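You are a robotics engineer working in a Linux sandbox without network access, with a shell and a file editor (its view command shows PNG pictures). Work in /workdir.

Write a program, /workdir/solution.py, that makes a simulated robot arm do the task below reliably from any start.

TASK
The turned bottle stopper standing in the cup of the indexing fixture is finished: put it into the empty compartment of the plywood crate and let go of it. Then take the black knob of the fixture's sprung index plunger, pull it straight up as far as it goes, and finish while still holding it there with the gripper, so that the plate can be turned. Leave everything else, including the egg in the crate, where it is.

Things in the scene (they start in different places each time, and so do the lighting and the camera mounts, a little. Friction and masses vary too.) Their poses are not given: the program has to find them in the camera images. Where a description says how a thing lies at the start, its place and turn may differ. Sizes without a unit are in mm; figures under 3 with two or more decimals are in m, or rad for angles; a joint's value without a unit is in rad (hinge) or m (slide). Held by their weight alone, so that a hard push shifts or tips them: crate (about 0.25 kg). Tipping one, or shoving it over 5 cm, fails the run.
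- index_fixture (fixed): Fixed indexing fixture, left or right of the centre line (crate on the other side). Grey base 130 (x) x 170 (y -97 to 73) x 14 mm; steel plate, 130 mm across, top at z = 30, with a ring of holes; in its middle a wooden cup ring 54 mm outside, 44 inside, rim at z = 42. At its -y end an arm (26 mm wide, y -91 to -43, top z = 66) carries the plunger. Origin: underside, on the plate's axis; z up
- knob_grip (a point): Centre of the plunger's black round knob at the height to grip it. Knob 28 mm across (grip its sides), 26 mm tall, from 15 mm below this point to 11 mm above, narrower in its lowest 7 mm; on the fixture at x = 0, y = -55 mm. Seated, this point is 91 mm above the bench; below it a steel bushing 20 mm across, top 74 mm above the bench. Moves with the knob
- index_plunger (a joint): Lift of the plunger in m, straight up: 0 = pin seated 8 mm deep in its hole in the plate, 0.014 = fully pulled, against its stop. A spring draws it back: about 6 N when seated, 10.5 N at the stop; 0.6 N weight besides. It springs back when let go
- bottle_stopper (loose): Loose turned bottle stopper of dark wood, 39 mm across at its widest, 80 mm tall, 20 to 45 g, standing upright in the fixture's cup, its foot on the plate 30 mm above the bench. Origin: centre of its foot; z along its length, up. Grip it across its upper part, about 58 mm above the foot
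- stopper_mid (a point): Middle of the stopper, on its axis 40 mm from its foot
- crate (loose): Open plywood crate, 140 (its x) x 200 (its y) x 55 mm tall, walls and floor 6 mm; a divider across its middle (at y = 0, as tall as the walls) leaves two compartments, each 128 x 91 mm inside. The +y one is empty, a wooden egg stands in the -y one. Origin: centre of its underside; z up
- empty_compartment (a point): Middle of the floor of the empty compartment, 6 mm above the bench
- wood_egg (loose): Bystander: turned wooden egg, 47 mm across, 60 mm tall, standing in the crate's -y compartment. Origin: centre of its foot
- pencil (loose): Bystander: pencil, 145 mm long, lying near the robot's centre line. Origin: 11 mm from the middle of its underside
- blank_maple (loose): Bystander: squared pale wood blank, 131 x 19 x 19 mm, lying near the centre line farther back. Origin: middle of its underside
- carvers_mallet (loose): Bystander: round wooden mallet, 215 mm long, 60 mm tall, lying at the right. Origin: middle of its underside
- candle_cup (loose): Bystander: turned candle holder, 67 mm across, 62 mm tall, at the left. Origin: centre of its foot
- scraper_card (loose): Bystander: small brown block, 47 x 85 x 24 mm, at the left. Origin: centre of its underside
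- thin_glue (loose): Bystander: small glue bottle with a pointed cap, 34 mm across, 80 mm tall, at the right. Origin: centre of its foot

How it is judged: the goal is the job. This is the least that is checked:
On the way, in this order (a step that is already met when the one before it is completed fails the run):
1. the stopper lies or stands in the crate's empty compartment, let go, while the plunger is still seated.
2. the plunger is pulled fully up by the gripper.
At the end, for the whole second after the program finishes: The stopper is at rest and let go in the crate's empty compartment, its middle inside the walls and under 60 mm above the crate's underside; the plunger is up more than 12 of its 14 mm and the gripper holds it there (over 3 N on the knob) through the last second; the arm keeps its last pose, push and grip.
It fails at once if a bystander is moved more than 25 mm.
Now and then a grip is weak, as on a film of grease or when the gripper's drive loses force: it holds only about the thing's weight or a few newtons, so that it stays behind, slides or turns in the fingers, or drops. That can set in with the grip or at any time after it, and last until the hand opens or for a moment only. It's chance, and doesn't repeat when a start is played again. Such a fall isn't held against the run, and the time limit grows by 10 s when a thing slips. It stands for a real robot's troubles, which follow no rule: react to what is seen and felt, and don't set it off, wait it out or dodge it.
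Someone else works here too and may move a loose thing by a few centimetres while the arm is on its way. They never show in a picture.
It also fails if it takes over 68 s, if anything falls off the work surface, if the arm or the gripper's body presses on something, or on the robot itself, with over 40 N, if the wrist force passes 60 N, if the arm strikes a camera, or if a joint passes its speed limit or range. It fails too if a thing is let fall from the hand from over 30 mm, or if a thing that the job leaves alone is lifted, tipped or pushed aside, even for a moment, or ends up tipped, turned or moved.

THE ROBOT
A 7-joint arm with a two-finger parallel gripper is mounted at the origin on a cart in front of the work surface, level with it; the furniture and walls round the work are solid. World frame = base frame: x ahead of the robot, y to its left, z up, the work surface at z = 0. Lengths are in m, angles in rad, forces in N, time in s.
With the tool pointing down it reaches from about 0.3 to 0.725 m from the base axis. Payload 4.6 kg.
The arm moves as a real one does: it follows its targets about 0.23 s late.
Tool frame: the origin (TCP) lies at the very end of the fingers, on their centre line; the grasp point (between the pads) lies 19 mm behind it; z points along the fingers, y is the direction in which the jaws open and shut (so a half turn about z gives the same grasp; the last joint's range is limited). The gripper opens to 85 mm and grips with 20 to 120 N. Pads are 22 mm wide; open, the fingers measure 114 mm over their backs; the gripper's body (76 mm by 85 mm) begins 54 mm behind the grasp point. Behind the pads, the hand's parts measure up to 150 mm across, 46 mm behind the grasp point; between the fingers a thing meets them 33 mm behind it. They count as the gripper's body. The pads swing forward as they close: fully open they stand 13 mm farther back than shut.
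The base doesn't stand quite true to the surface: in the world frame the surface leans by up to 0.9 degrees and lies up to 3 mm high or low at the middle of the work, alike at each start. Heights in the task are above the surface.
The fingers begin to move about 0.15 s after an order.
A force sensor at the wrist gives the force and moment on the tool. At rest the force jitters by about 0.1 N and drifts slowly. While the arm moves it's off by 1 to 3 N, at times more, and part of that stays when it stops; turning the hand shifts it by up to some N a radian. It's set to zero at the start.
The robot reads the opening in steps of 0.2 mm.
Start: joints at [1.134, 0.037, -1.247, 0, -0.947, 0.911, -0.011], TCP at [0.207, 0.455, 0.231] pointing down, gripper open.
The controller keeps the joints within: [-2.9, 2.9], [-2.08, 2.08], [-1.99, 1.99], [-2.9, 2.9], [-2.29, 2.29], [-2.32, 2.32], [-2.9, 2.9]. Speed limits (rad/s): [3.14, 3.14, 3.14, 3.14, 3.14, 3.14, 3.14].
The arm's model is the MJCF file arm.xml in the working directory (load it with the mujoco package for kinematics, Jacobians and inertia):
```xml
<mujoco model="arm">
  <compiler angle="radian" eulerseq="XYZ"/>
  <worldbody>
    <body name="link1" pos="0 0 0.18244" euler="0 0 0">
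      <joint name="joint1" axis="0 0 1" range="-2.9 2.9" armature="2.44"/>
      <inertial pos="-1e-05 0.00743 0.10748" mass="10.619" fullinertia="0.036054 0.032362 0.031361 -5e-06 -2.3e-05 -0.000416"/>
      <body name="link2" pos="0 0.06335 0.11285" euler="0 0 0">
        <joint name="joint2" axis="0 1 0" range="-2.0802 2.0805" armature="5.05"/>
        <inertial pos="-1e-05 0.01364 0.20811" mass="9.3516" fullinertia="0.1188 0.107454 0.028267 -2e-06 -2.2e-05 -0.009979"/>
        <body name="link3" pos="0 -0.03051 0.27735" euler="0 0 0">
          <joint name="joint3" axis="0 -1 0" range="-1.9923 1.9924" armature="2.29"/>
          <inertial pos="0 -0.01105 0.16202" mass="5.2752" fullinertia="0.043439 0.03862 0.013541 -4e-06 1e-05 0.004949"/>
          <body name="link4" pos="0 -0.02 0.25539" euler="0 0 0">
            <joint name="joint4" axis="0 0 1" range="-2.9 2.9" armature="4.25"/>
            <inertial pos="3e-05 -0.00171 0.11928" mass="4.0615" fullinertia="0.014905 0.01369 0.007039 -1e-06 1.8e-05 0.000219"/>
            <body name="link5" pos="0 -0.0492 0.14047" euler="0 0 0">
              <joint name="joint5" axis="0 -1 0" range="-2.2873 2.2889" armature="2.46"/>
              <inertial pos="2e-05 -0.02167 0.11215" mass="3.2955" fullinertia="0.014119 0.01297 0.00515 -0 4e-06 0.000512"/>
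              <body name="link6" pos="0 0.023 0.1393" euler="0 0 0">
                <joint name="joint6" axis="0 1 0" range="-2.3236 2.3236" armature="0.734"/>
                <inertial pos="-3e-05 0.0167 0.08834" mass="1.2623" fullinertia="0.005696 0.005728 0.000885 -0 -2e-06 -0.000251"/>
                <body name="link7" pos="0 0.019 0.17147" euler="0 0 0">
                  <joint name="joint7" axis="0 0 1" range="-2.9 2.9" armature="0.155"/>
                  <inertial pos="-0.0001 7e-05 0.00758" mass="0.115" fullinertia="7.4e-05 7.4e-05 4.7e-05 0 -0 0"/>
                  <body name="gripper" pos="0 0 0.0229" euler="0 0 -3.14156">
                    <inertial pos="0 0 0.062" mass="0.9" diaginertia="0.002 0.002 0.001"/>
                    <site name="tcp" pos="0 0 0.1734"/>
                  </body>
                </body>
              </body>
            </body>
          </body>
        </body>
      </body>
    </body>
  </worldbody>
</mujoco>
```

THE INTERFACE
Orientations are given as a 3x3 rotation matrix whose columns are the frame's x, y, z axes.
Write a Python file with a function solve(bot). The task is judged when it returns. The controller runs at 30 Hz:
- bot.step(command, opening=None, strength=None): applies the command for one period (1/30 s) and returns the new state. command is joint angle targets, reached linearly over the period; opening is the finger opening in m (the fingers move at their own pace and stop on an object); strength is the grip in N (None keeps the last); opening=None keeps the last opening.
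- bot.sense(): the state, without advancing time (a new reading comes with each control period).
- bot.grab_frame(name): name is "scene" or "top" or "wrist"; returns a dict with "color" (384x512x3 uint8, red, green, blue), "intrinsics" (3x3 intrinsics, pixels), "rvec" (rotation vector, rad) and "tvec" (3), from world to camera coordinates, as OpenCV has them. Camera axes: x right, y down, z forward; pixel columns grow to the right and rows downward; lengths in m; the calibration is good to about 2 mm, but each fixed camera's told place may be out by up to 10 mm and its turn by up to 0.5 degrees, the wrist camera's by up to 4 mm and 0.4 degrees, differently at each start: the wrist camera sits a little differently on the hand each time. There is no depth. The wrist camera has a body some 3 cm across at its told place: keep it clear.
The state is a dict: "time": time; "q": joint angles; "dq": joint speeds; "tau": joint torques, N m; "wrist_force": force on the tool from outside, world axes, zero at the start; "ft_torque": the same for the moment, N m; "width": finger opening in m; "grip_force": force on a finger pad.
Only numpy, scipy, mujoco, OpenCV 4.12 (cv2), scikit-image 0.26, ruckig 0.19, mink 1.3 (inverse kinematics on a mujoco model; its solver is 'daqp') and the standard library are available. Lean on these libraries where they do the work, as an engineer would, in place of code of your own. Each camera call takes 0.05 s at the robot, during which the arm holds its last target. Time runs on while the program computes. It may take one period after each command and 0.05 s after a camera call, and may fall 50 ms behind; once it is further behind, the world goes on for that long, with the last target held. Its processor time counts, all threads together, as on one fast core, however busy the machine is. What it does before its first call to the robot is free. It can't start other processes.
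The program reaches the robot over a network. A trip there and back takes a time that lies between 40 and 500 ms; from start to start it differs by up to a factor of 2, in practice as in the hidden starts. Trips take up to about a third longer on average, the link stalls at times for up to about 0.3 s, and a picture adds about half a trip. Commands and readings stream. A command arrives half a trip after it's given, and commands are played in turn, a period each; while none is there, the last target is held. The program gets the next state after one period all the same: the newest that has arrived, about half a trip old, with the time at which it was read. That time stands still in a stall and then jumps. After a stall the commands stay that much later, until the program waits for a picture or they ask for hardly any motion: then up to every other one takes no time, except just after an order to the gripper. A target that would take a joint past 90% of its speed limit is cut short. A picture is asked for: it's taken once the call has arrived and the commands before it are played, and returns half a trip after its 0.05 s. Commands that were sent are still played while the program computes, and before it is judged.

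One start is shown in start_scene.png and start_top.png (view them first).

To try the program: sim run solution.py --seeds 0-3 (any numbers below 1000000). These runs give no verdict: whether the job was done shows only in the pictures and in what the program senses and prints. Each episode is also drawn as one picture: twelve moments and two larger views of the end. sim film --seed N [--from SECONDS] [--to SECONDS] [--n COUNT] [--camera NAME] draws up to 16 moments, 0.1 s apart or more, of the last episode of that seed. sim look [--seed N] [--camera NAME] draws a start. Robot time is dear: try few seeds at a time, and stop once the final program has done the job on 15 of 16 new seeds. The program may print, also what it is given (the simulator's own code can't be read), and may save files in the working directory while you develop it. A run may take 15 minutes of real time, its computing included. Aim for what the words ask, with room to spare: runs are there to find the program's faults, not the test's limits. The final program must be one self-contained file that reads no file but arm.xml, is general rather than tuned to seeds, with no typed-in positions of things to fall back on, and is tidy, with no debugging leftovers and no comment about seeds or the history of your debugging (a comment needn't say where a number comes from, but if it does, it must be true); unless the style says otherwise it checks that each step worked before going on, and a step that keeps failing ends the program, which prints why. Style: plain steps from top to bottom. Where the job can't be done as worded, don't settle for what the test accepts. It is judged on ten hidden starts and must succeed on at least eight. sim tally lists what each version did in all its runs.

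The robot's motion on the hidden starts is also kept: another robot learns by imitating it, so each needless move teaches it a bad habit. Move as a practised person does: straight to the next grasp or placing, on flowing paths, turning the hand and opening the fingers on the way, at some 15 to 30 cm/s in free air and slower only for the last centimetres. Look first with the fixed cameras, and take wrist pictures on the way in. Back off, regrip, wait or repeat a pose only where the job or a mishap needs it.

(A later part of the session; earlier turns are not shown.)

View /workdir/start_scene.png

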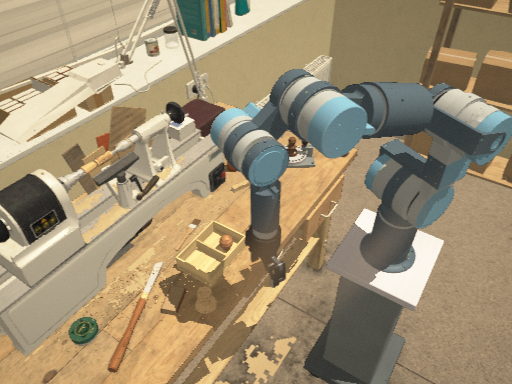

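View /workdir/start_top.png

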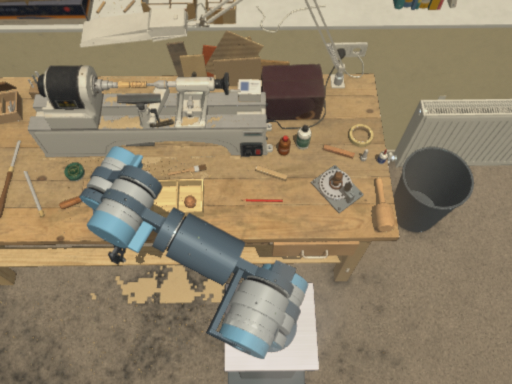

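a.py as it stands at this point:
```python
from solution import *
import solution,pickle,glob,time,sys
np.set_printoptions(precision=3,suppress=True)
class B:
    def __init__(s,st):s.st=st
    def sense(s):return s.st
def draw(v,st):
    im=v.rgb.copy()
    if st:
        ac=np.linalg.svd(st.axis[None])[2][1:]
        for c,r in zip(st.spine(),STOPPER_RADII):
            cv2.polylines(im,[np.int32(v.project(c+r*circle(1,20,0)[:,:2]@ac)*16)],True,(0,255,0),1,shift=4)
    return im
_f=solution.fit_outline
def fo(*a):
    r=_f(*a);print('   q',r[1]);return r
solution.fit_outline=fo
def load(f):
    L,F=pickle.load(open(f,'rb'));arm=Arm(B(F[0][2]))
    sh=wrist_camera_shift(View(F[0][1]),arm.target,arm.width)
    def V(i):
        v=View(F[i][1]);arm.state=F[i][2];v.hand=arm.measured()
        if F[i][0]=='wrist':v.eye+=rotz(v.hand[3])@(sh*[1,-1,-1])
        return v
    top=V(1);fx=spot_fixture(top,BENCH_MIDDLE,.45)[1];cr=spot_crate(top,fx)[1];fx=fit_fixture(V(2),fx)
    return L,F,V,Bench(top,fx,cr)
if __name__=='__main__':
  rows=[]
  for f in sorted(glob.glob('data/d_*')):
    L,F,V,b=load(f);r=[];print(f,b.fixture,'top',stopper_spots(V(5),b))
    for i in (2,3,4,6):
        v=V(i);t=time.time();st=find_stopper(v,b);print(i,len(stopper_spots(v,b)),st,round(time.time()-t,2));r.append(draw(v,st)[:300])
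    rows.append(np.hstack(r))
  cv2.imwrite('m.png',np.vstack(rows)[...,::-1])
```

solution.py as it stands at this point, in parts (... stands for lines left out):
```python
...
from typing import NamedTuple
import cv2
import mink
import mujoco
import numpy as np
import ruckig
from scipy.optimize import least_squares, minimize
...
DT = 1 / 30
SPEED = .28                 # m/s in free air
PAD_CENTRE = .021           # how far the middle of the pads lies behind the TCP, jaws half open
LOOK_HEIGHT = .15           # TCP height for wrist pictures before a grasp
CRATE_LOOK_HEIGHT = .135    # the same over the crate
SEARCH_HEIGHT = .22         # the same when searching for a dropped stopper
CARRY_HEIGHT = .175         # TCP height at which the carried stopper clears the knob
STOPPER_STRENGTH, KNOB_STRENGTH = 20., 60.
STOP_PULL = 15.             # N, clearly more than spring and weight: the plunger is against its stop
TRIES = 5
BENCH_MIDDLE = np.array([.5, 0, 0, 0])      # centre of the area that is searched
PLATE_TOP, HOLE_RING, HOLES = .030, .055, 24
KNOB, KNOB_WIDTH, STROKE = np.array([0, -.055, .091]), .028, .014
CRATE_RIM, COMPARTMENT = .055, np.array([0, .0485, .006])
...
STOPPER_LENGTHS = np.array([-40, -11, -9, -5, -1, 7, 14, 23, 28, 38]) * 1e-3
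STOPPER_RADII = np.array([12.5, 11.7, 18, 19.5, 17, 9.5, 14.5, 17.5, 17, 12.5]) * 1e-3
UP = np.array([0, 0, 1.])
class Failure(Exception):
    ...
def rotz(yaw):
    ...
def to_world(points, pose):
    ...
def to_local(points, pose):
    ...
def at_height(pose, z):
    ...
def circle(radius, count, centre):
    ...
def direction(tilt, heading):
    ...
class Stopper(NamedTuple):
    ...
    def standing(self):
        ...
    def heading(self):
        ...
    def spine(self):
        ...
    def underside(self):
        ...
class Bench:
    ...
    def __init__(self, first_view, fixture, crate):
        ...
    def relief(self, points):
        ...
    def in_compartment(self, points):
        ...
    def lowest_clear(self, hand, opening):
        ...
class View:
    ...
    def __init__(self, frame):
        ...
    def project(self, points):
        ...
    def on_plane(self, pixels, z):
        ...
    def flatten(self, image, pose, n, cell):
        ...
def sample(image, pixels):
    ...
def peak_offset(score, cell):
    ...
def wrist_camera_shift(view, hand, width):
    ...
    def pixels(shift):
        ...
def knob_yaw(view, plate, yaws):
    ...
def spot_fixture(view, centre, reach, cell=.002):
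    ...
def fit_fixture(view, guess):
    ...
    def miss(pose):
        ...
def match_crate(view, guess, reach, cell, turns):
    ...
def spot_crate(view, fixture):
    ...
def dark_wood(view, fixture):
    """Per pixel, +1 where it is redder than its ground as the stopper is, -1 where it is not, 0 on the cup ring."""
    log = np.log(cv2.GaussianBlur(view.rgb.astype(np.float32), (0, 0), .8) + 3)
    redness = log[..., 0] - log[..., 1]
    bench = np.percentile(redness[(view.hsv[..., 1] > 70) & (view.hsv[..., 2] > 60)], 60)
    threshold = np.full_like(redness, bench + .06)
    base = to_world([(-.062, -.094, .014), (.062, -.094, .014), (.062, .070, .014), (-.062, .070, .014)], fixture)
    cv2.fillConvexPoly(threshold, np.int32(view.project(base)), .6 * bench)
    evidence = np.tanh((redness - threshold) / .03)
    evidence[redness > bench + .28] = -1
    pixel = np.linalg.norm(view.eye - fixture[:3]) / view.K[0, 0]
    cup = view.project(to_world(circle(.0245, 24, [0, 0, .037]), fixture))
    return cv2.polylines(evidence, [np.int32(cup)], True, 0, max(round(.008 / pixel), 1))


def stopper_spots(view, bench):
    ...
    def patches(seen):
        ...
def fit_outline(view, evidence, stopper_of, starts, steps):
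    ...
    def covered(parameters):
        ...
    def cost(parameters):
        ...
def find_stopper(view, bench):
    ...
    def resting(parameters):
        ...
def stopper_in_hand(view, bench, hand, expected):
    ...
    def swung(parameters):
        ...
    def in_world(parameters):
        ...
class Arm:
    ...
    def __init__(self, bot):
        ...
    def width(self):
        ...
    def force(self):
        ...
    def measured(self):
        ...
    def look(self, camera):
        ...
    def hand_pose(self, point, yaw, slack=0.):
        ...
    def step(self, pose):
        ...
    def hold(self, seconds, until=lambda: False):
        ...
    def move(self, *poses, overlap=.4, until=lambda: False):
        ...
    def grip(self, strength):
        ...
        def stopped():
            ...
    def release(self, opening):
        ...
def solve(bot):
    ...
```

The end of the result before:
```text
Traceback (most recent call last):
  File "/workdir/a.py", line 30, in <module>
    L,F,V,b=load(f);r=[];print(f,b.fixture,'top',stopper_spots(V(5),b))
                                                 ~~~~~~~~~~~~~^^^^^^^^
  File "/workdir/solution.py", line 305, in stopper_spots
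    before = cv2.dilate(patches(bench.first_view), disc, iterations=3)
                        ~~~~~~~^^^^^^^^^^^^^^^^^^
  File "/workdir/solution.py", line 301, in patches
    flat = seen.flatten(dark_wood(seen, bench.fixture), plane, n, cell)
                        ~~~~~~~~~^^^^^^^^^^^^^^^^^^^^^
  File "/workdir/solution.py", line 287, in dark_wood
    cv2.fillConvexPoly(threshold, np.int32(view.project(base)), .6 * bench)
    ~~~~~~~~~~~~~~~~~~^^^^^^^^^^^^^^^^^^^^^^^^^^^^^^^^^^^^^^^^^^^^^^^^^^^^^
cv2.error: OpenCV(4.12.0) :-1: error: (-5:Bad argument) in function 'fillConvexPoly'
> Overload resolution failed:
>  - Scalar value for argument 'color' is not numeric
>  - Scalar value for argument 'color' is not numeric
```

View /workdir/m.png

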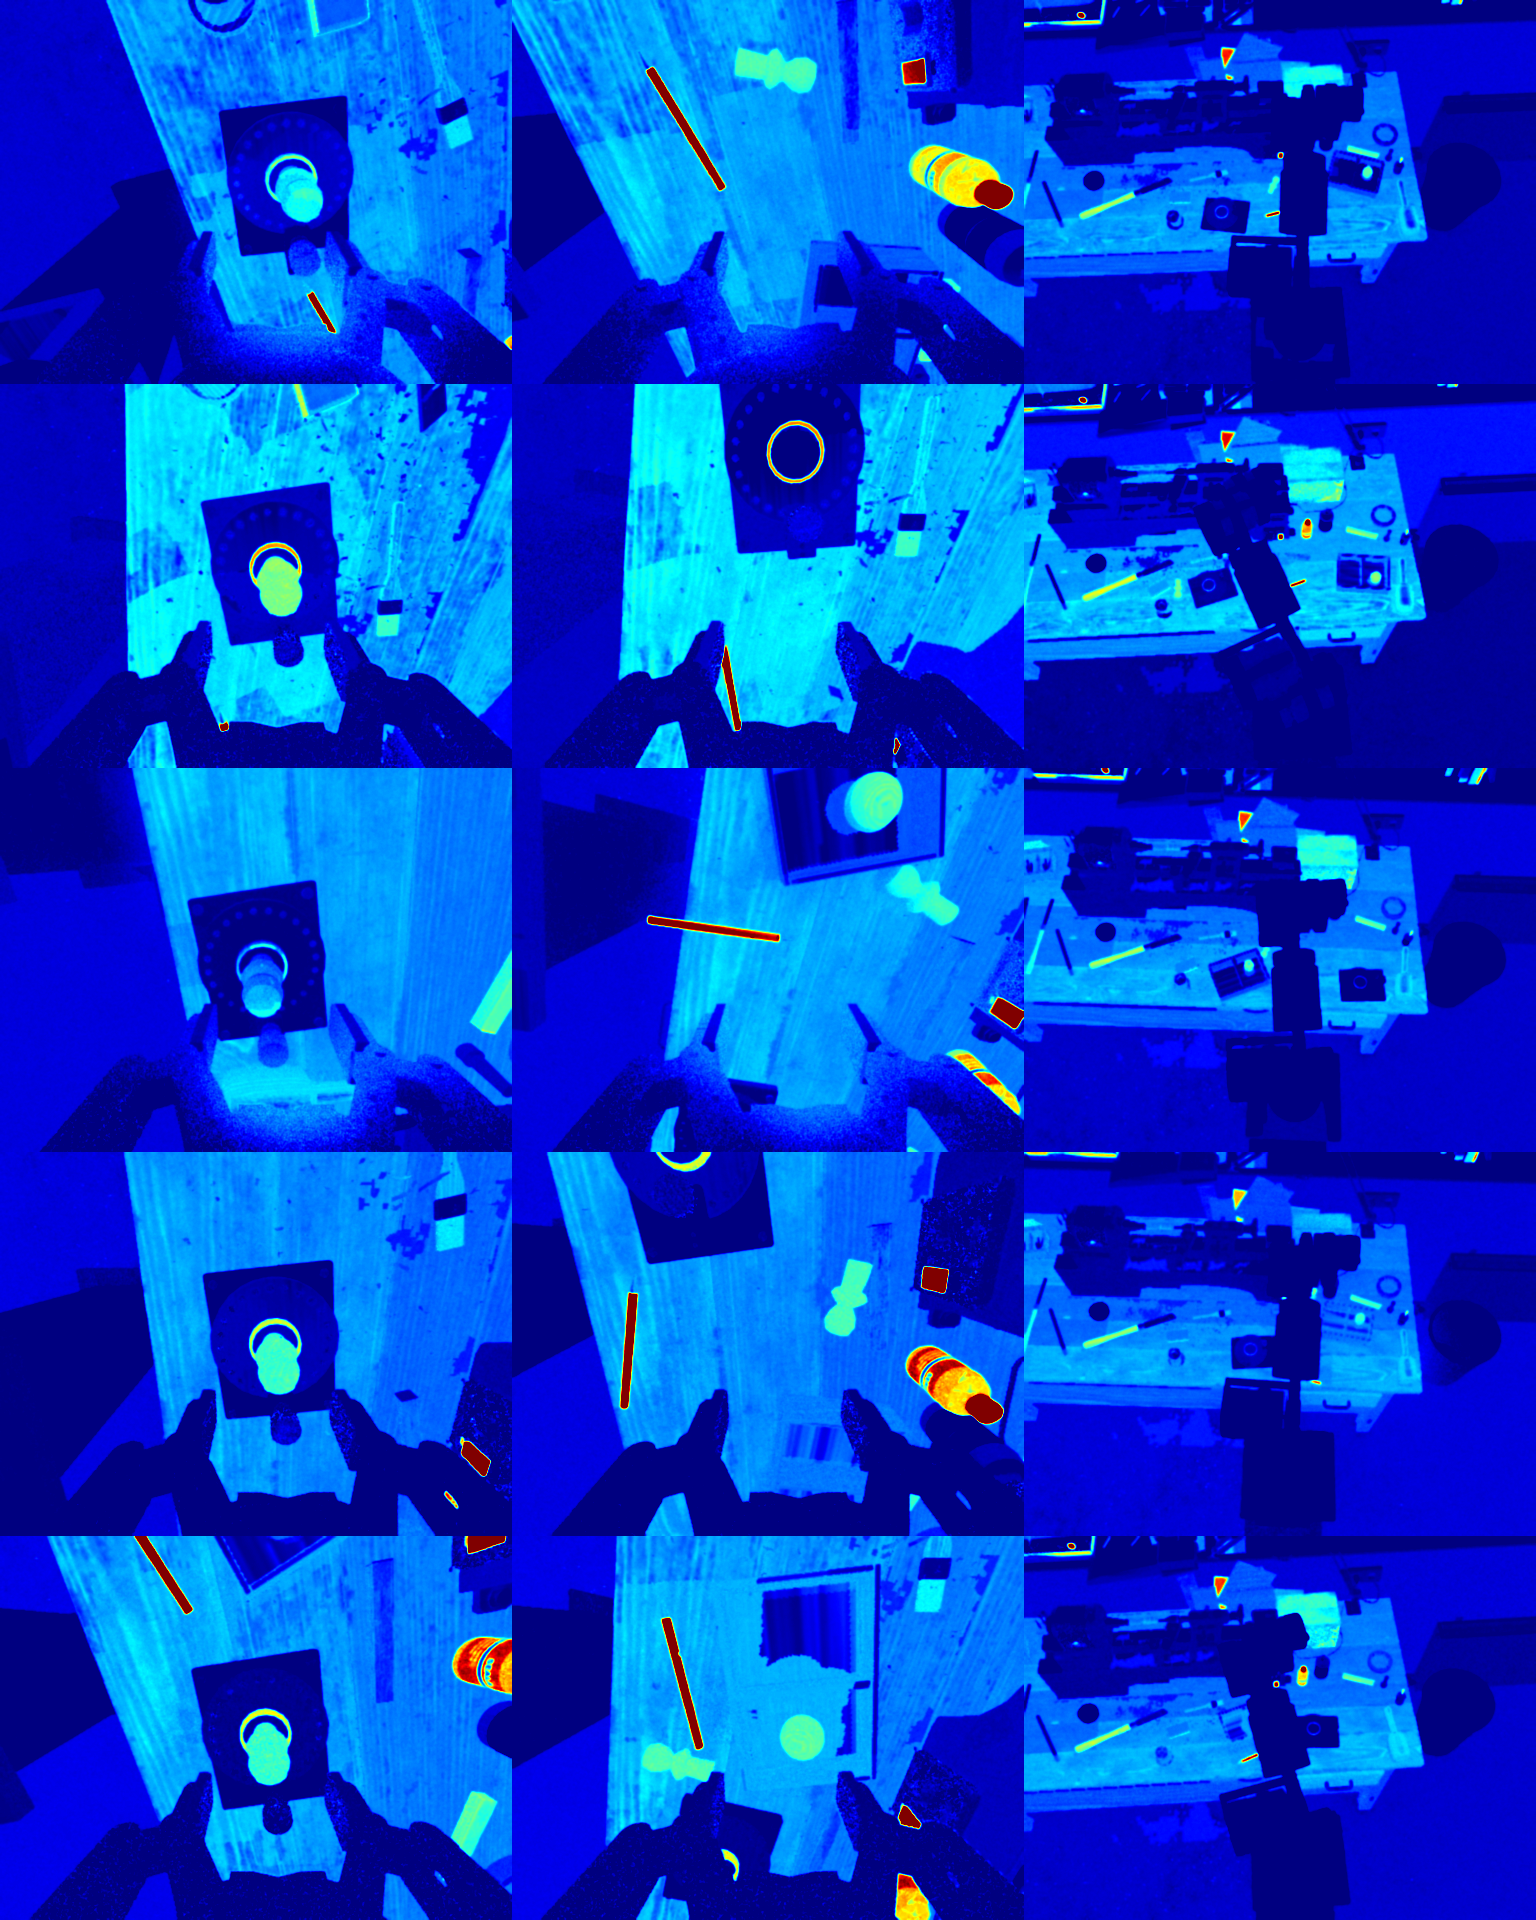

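```bash
cd /workdir; sed -i 's/bench = np.percentile(\(.*\), 60)$/bench = float(np.percentile(\1, 60))/' solution.py; python a.py | sed 's/array//g'
```

View /workdir/m.png

```text
data/d_166547.pkl [ 0.444  0.263  0.    -0.154] top [([0.539, 0.063, 0.025]), ([0.504, 0.301, 0.025])]
   q 0.7408987
2 1 Stopper(middle=([0.445, 0.264, 0.07 ]), axis=([0.022, 0.002, 1.   ])) 0.09
   q 0.8433669
3 1 Stopper(middle=([0.561, 0.062, 0.035]), axis=([ 0.705, -0.176, -0.687])) 0.09
   q 0.6888799
4 1 Stopper(middle=([0.558, 0.065, 0.019]), axis=([ 0.904, -0.42 , -0.073])) 0.09
   q 0.6753117
6 1 Stopper(middle=([0.558, 0.064, 0.02 ]), axis=([ 0.9  , -0.424, -0.101])) 0.09
data/d_342231.pkl [ 0.481  0.318 -0.001  0.278] top [([0.476, 0.432, 0.025])]
   q 0.75985426
2 1 Stopper(middle=([0.482, 0.317, 0.069]), axis=([0.007, 0.002, 1.   ])) 0.09
3 0 None 0.02
4 0 None 0.02
6 0 None 0.02
data/d_467040.pkl [ 0.419 -0.242  0.001  0.04 ] top [([0.55 , 0.124, 0.025])]
   q 0.5889036
2 1 Stopper(middle=([ 0.418, -0.244,  0.071]), axis=([-0.002, -0.   ,  1.   ])) 0.09
   q 0.31390393
3 1 None 0.1
   q 0.19302632
4 1 None 0.09
   q 0.2925671
6 1 None 0.1
data/d_802347.pkl [0.455 0.156 0.    0.088] top []
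   q 0.760608
2 1 Stopper(middle=([0.455, 0.154, 0.07 ]), axis=([-0.002, -0.   ,  1.   ])) 0.09
   q 0.75735456
3 1 Stopper(middle=([0.583, 0.035, 0.02 ]), axis=([-0.825, -0.564,  0.017])) 0.09
   q 0.6906266
4 1 Stopper(middle=([0.602, 0.008, 0.02 ]), axis=([-0.278, -0.961, -0.011])) 0.09
   q 0.72715527
6 1 Stopper(middle=([0.603, 0.009, 0.02 ]), axis=([-0.3  , -0.953, -0.028])) 0.09
data/d_829003.pkl [ 0.477 -0.097  0.001 -0.06 ] top []
   q 0.75986886
2 1 Stopper(middle=([ 0.477, -0.099,  0.071]), axis=([0.021, 0.003, 1.   ])) 0.09
3 0 None 0.02
   q 0.72808796
4 1 Stopper(middle=([0.407, 0.028, 0.02 ]), axis=([-0.997,  0.074,  0.031])) 0.09
   q 0.69485253
6 1 Stopper(middle=([0.408, 0.028, 0.02 ]), axis=([-0.994,  0.095,  0.045])) 0.09
data/d_925445.pkl [ 0.434 -0.272  0.001 -0.21 ] top []
   q 0.7649452
2 1 Stopper(middle=([ 0.436, -0.273,  0.071]), axis=([0.018, 0.   , 1.   ])) 0.09
   q 0.77887017
3 1 Stopper(middle=([ 0.5  , -0.076,  0.021]), axis=([-0.985, -0.171, -0.012])) 0.09
   q 0.73047084
4 1 Stopper(middle=([ 0.558, -0.077,  0.02 ]), axis=([-0.737, -0.673, -0.056])) 0.09
   q 0.7568796
6 1 Stopper(middle=([ 0.576, -0.099,  0.02 ]), axis=([-0.775, -0.629, -0.066])) 0.09
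```

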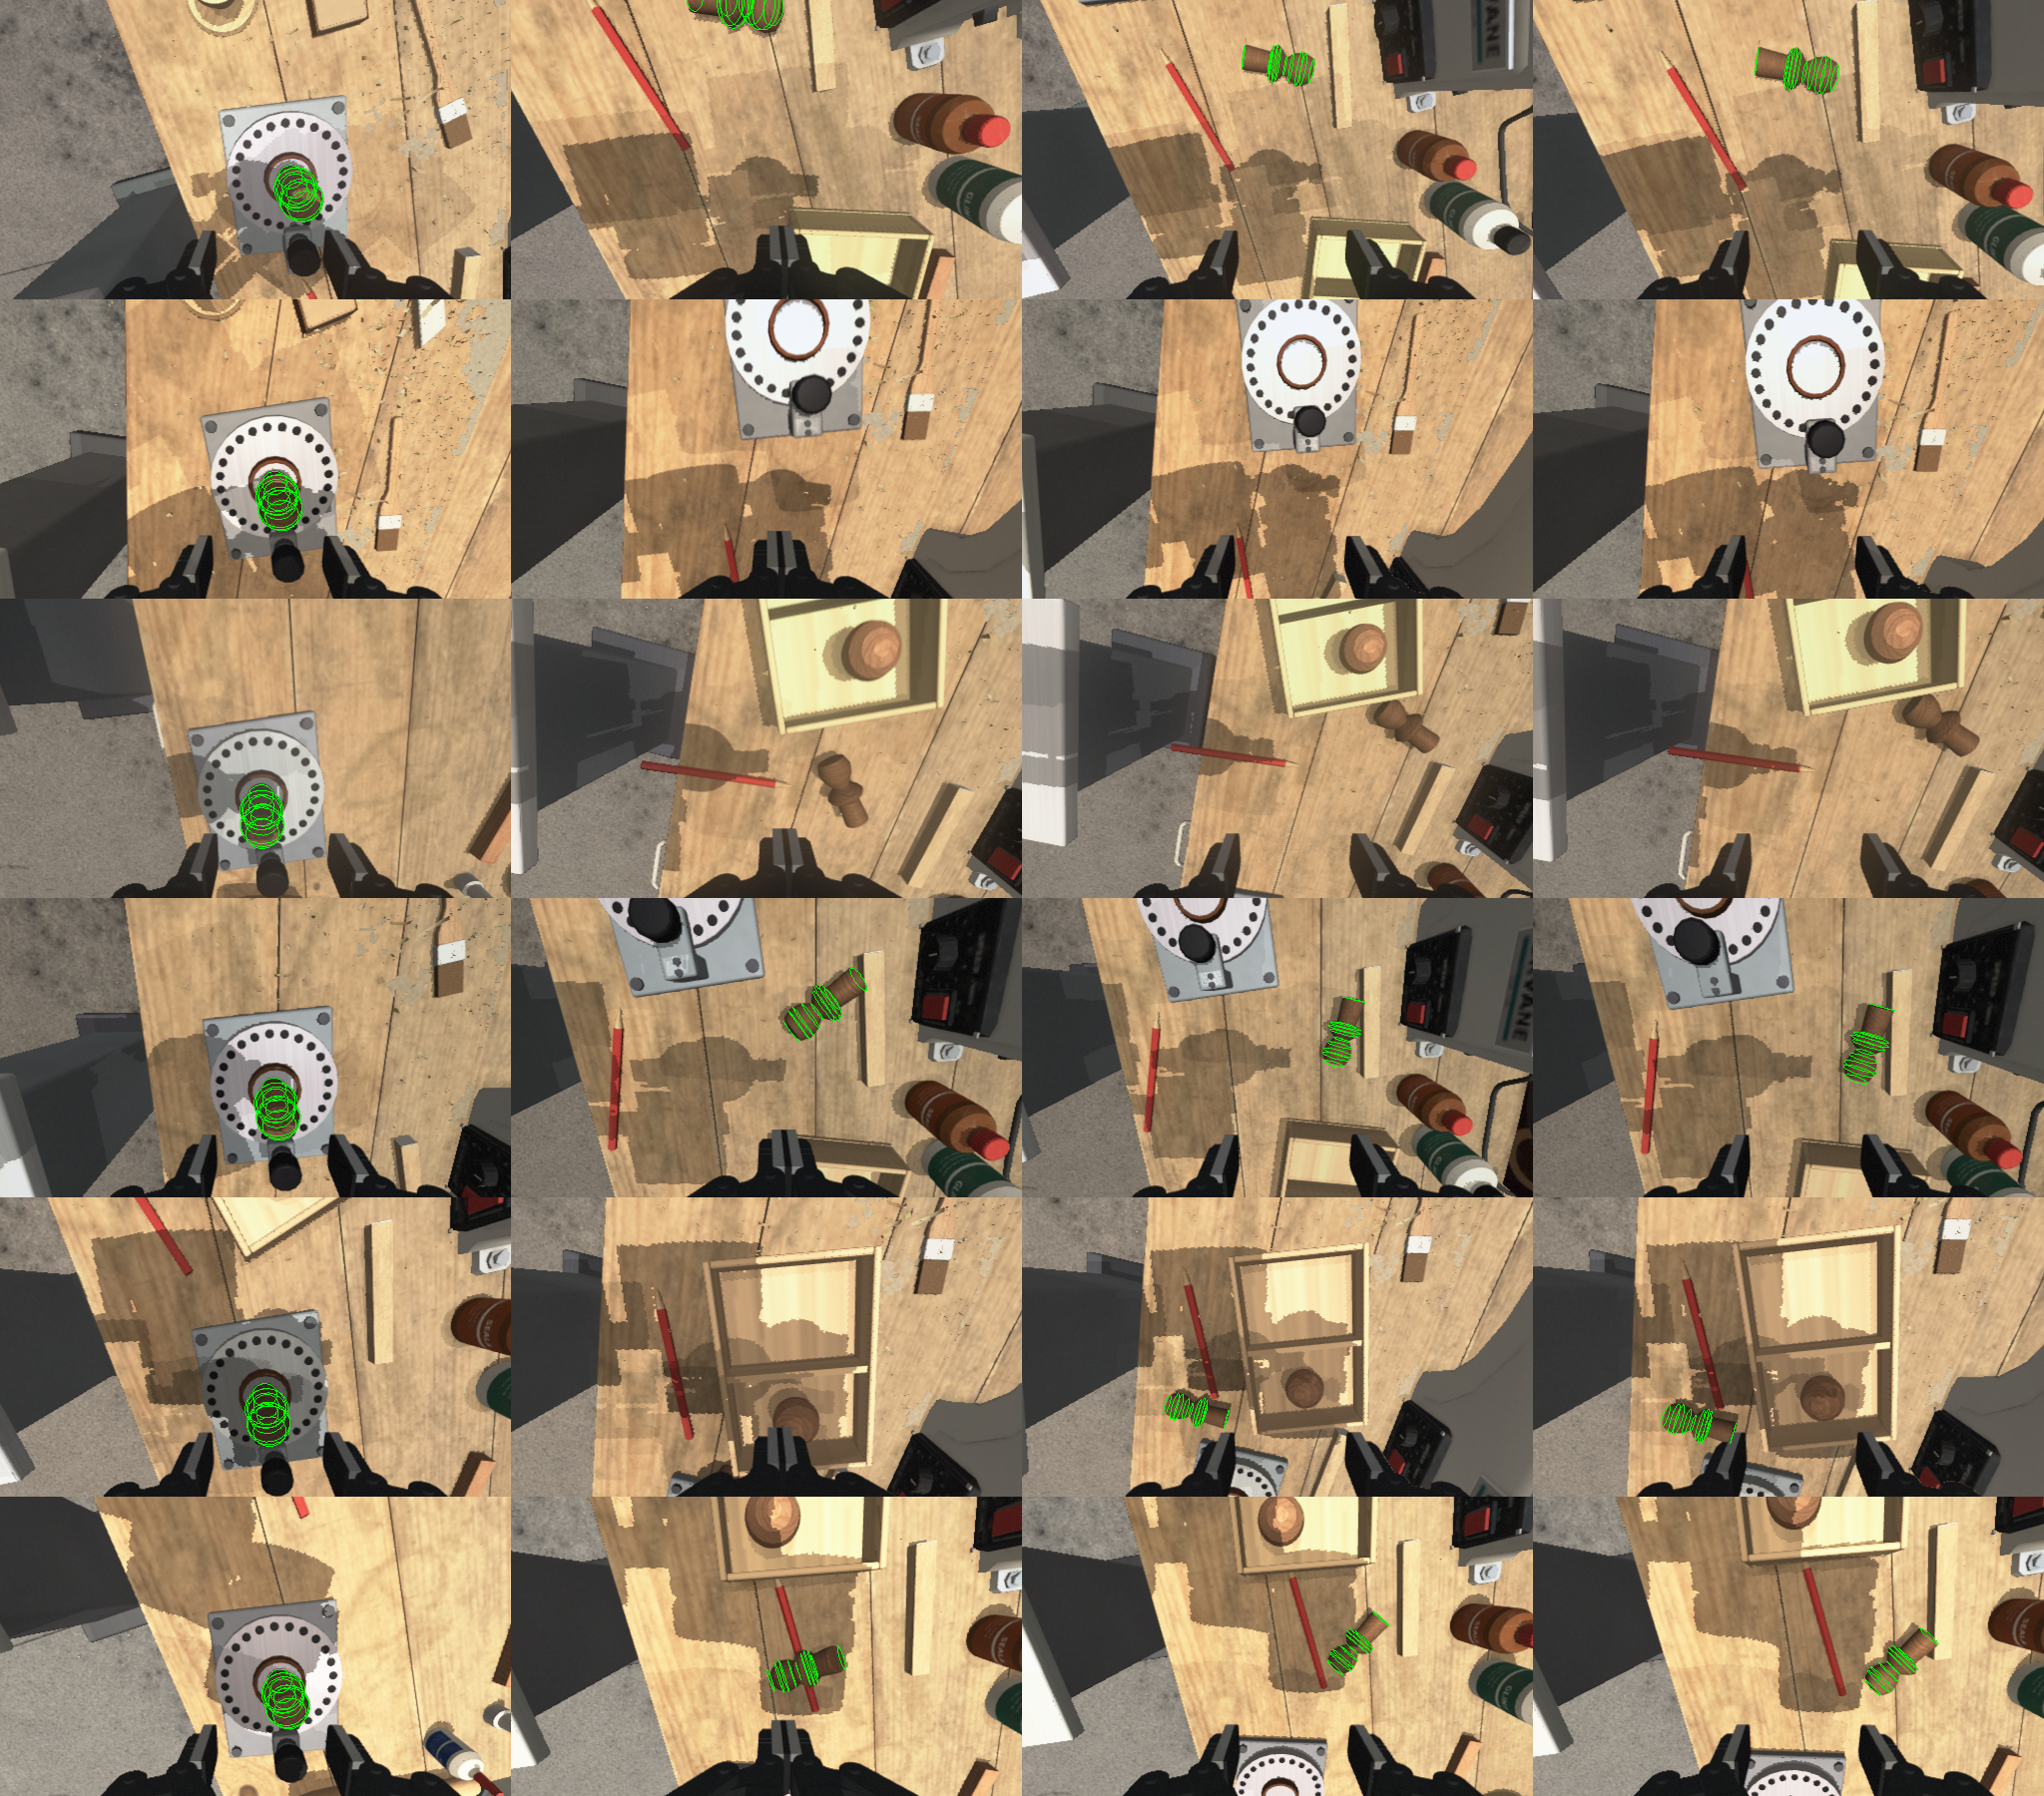

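```bash
cd /workdir; python - <<'E'
s=open('solution.py').read()
a=s.index("    log = np.log(cv2.GaussianBlur(view.rgb");b=s.index("    base = to_world([(-.062")
s=s[:a]+'''    haze = np.percentile(view.rgb[::4, ::4], 1, axis=(0, 1)).astype(np.float32)
    log = np.log(np.maximum(cv2.GaussianBlur(view.rgb.astype(np.float32), (0, 0), .8) - .6 * haze, 0) + 6)
    redness = log[..., 0] - log[..., 1]
    bench = float(np.percentile(redness[(view.hsv[..., 1] > 70) & (view.hsv[..., 2] > 60)], 60))
    threshold = np.full_like(redness, bench + .06)
'''+s[b:]
s=s.replace("bench + .28","bench + .35")
open('solution.py','w').write(s)
E
python a.py | grep -e ' q' -e top | tr -d '\n' | sed 's/data/\n/g'; cat > b.py <<'E'
from a import *
rows=[]
for f in sorted(glob.glob('data/d_*')):
    L,F,V,b=load(f)
    rows.append(np.hstack([dark_wood(V(i),b.fixture)[:300]*127+128 for i in (2,4,6,5)]))
cv2.imwrite('m.png',np.vstack(rows))
rows=[]
for f in sorted(glob.glob('data/a_*')):
    L,F,V,b=load(f);v=V(3);t=time.time()
    st=stopper_in_hand(v,b,v.hand,Stopper(np.array([0,0,.002]),UP));print(f,st,time.time()-t)
    rows.append(draw(v,Stopper(to_world(st.middle,v.hand),rotz(v.hand[3])@st.axis)))
cv2.imwrite('m2.png',np.hstack(rows)[...,::-1])
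E
python b.py
```

View /workdir/m.png

View /workdir/m2.png

```text

/d_166547.pkl [ 0.444  0.263  0.    -0.154] top [array([0.537, 0.063, 0.025]), array([ 0.413, -0.186,  0.025]), array([0.504, 0.301, 0.025])]   q 0.74761942 1 Stopper(middle=array([0.445, 0.264, 0.07 ]), axis=array([0.023, 0.002, 1.   ])) 0.1   q 0.87767873 1 Stopper(middle=array([0.556, 0.064, 0.034]), axis=array([-0.721,  0.368,  0.587])) 0.1   q 0.76956534 2 Stopper(middle=array([0.558, 0.065, 0.019]), axis=array([ 0.903, -0.423, -0.075])) 0.1   q 0.75742036 2 Stopper(middle=array([0.558, 0.064, 0.019]), axis=array([ 0.902, -0.427, -0.07 ])) 0.1
/d_342231.pkl [ 0.481  0.318 -0.001  0.278] top [array([0.475, 0.432, 0.025])]   q 0.76342652 1 Stopper(middle=array([0.482, 0.316, 0.069]), axis=array([0.007, 0.001, 1.   ])) 0.09
/d_467040.pkl [ 0.419 -0.242  0.001  0.04 ] top [array([ 0.283, -0.164,  0.025]), array([ 0.287, -0.272,  0.025]), array([0.549, 0.124, 0.025])]   q 0.634533352 1 Stopper(middle=array([ 0.418, -0.244,  0.072]), axis=array([0.012, 0.002, 1.   ])) 0.1   q 0.541937053 1 Stopper(middle=array([0.498, 0.056, 0.021]), axis=array([-0.657,  0.753,  0.039])) 0.1   q 0.39005536   q 0.3337873   q 0.47534287
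/d_802347.pkl [0.455 0.156 0.    0.088] top [array([ 0.276, -0.279,  0.025])]   q 0.76392452 1 Stopper(middle=array([0.455, 0.154, 0.07 ]), axis=array([-0.002, -0.   ,  1.   ])) 0.1   q 0.79579243 1 Stopper(middle=array([0.582, 0.035, 0.02 ]), axis=array([-0.831, -0.556, -0.005])) 0.1   q 0.72779664 1 Stopper(middle=array([0.603, 0.009, 0.02 ]), axis=array([-0.284, -0.958, -0.032])) 0.1   q 0.749685356 1 Stopper(middle=array([0.603, 0.008, 0.02 ]), axis=array([-0.276, -0.961, -0.007])) 0.09
/d_829003.pkl [ 0.477 -0.097  0.001 -0.06 ] top []   q 0.762197732 1 Stopper(middle=array([ 0.477, -0.099,  0.071]), axis=array([ 0.019, -0.   ,  1.   ])) 0.09   q 0.80672084 1 Stopper(middle=array([0.407, 0.028, 0.02 ]), axis=array([-0.998,  0.065, -0.018])) 0.1   q 0.7771236 1 Stopper(middle=array([0.407, 0.028, 0.02 ]), axis=array([-0.997,  0.035, -0.07 ])) 0.1
/d_925445.pkl [ 0.434 -0.272  0.001 -0.21 ] top []   q 0.7630982 3 Stopper(middle=array([ 0.435, -0.273,  0.071]), axis=array([ 0.033, -0.005,  0.999])) 0.1   q 0.837408543 1 Stopper(middle=array([ 0.501, -0.076,  0.021]), axis=array([-0.984, -0.176, -0.002])) 0.1   q 0.791617754 1 Stopper(middle=array([ 0.558, -0.077,  0.02 ]), axis=array([-0.718, -0.69 , -0.086])) 0.1   q 0.79419556 1 Stopper(middle=array([ 0.576, -0.1  ,  0.021]), axis=array([-0.807, -0.589,  0.033])) 0.1   q 0.76445216
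data/a_096389.pkl Stopper(middle=array([0.004, 0.   , 0.025]), axis=array([ 0.286, -0.   ,  0.958])) 0.04754328727722168
   q 0.92306244
data/a_470843.pkl Stopper(middle=array([0.011, 0.   , 0.005]), axis=array([ 0.064, -0.   ,  0.998])) 0.046869754791259766
   q 0.03479134
data/a_685291.pkl Stopper(middle=array([0.   , 0.   , 0.002]), axis=array([0., 0., 1.])) 0.039914846420288086
   q 0.01946084
data/a_927597.pkl Stopper(middle=array([0.   , 0.   , 0.002]), axis=array([0., 0., 1.])) 0.045357465744018555
[ WARN:0@1.013] global loadsave.cpp:1063 imwrite_ Unsupported depth image for selected encoder is fallbacked to CV_8U.
```

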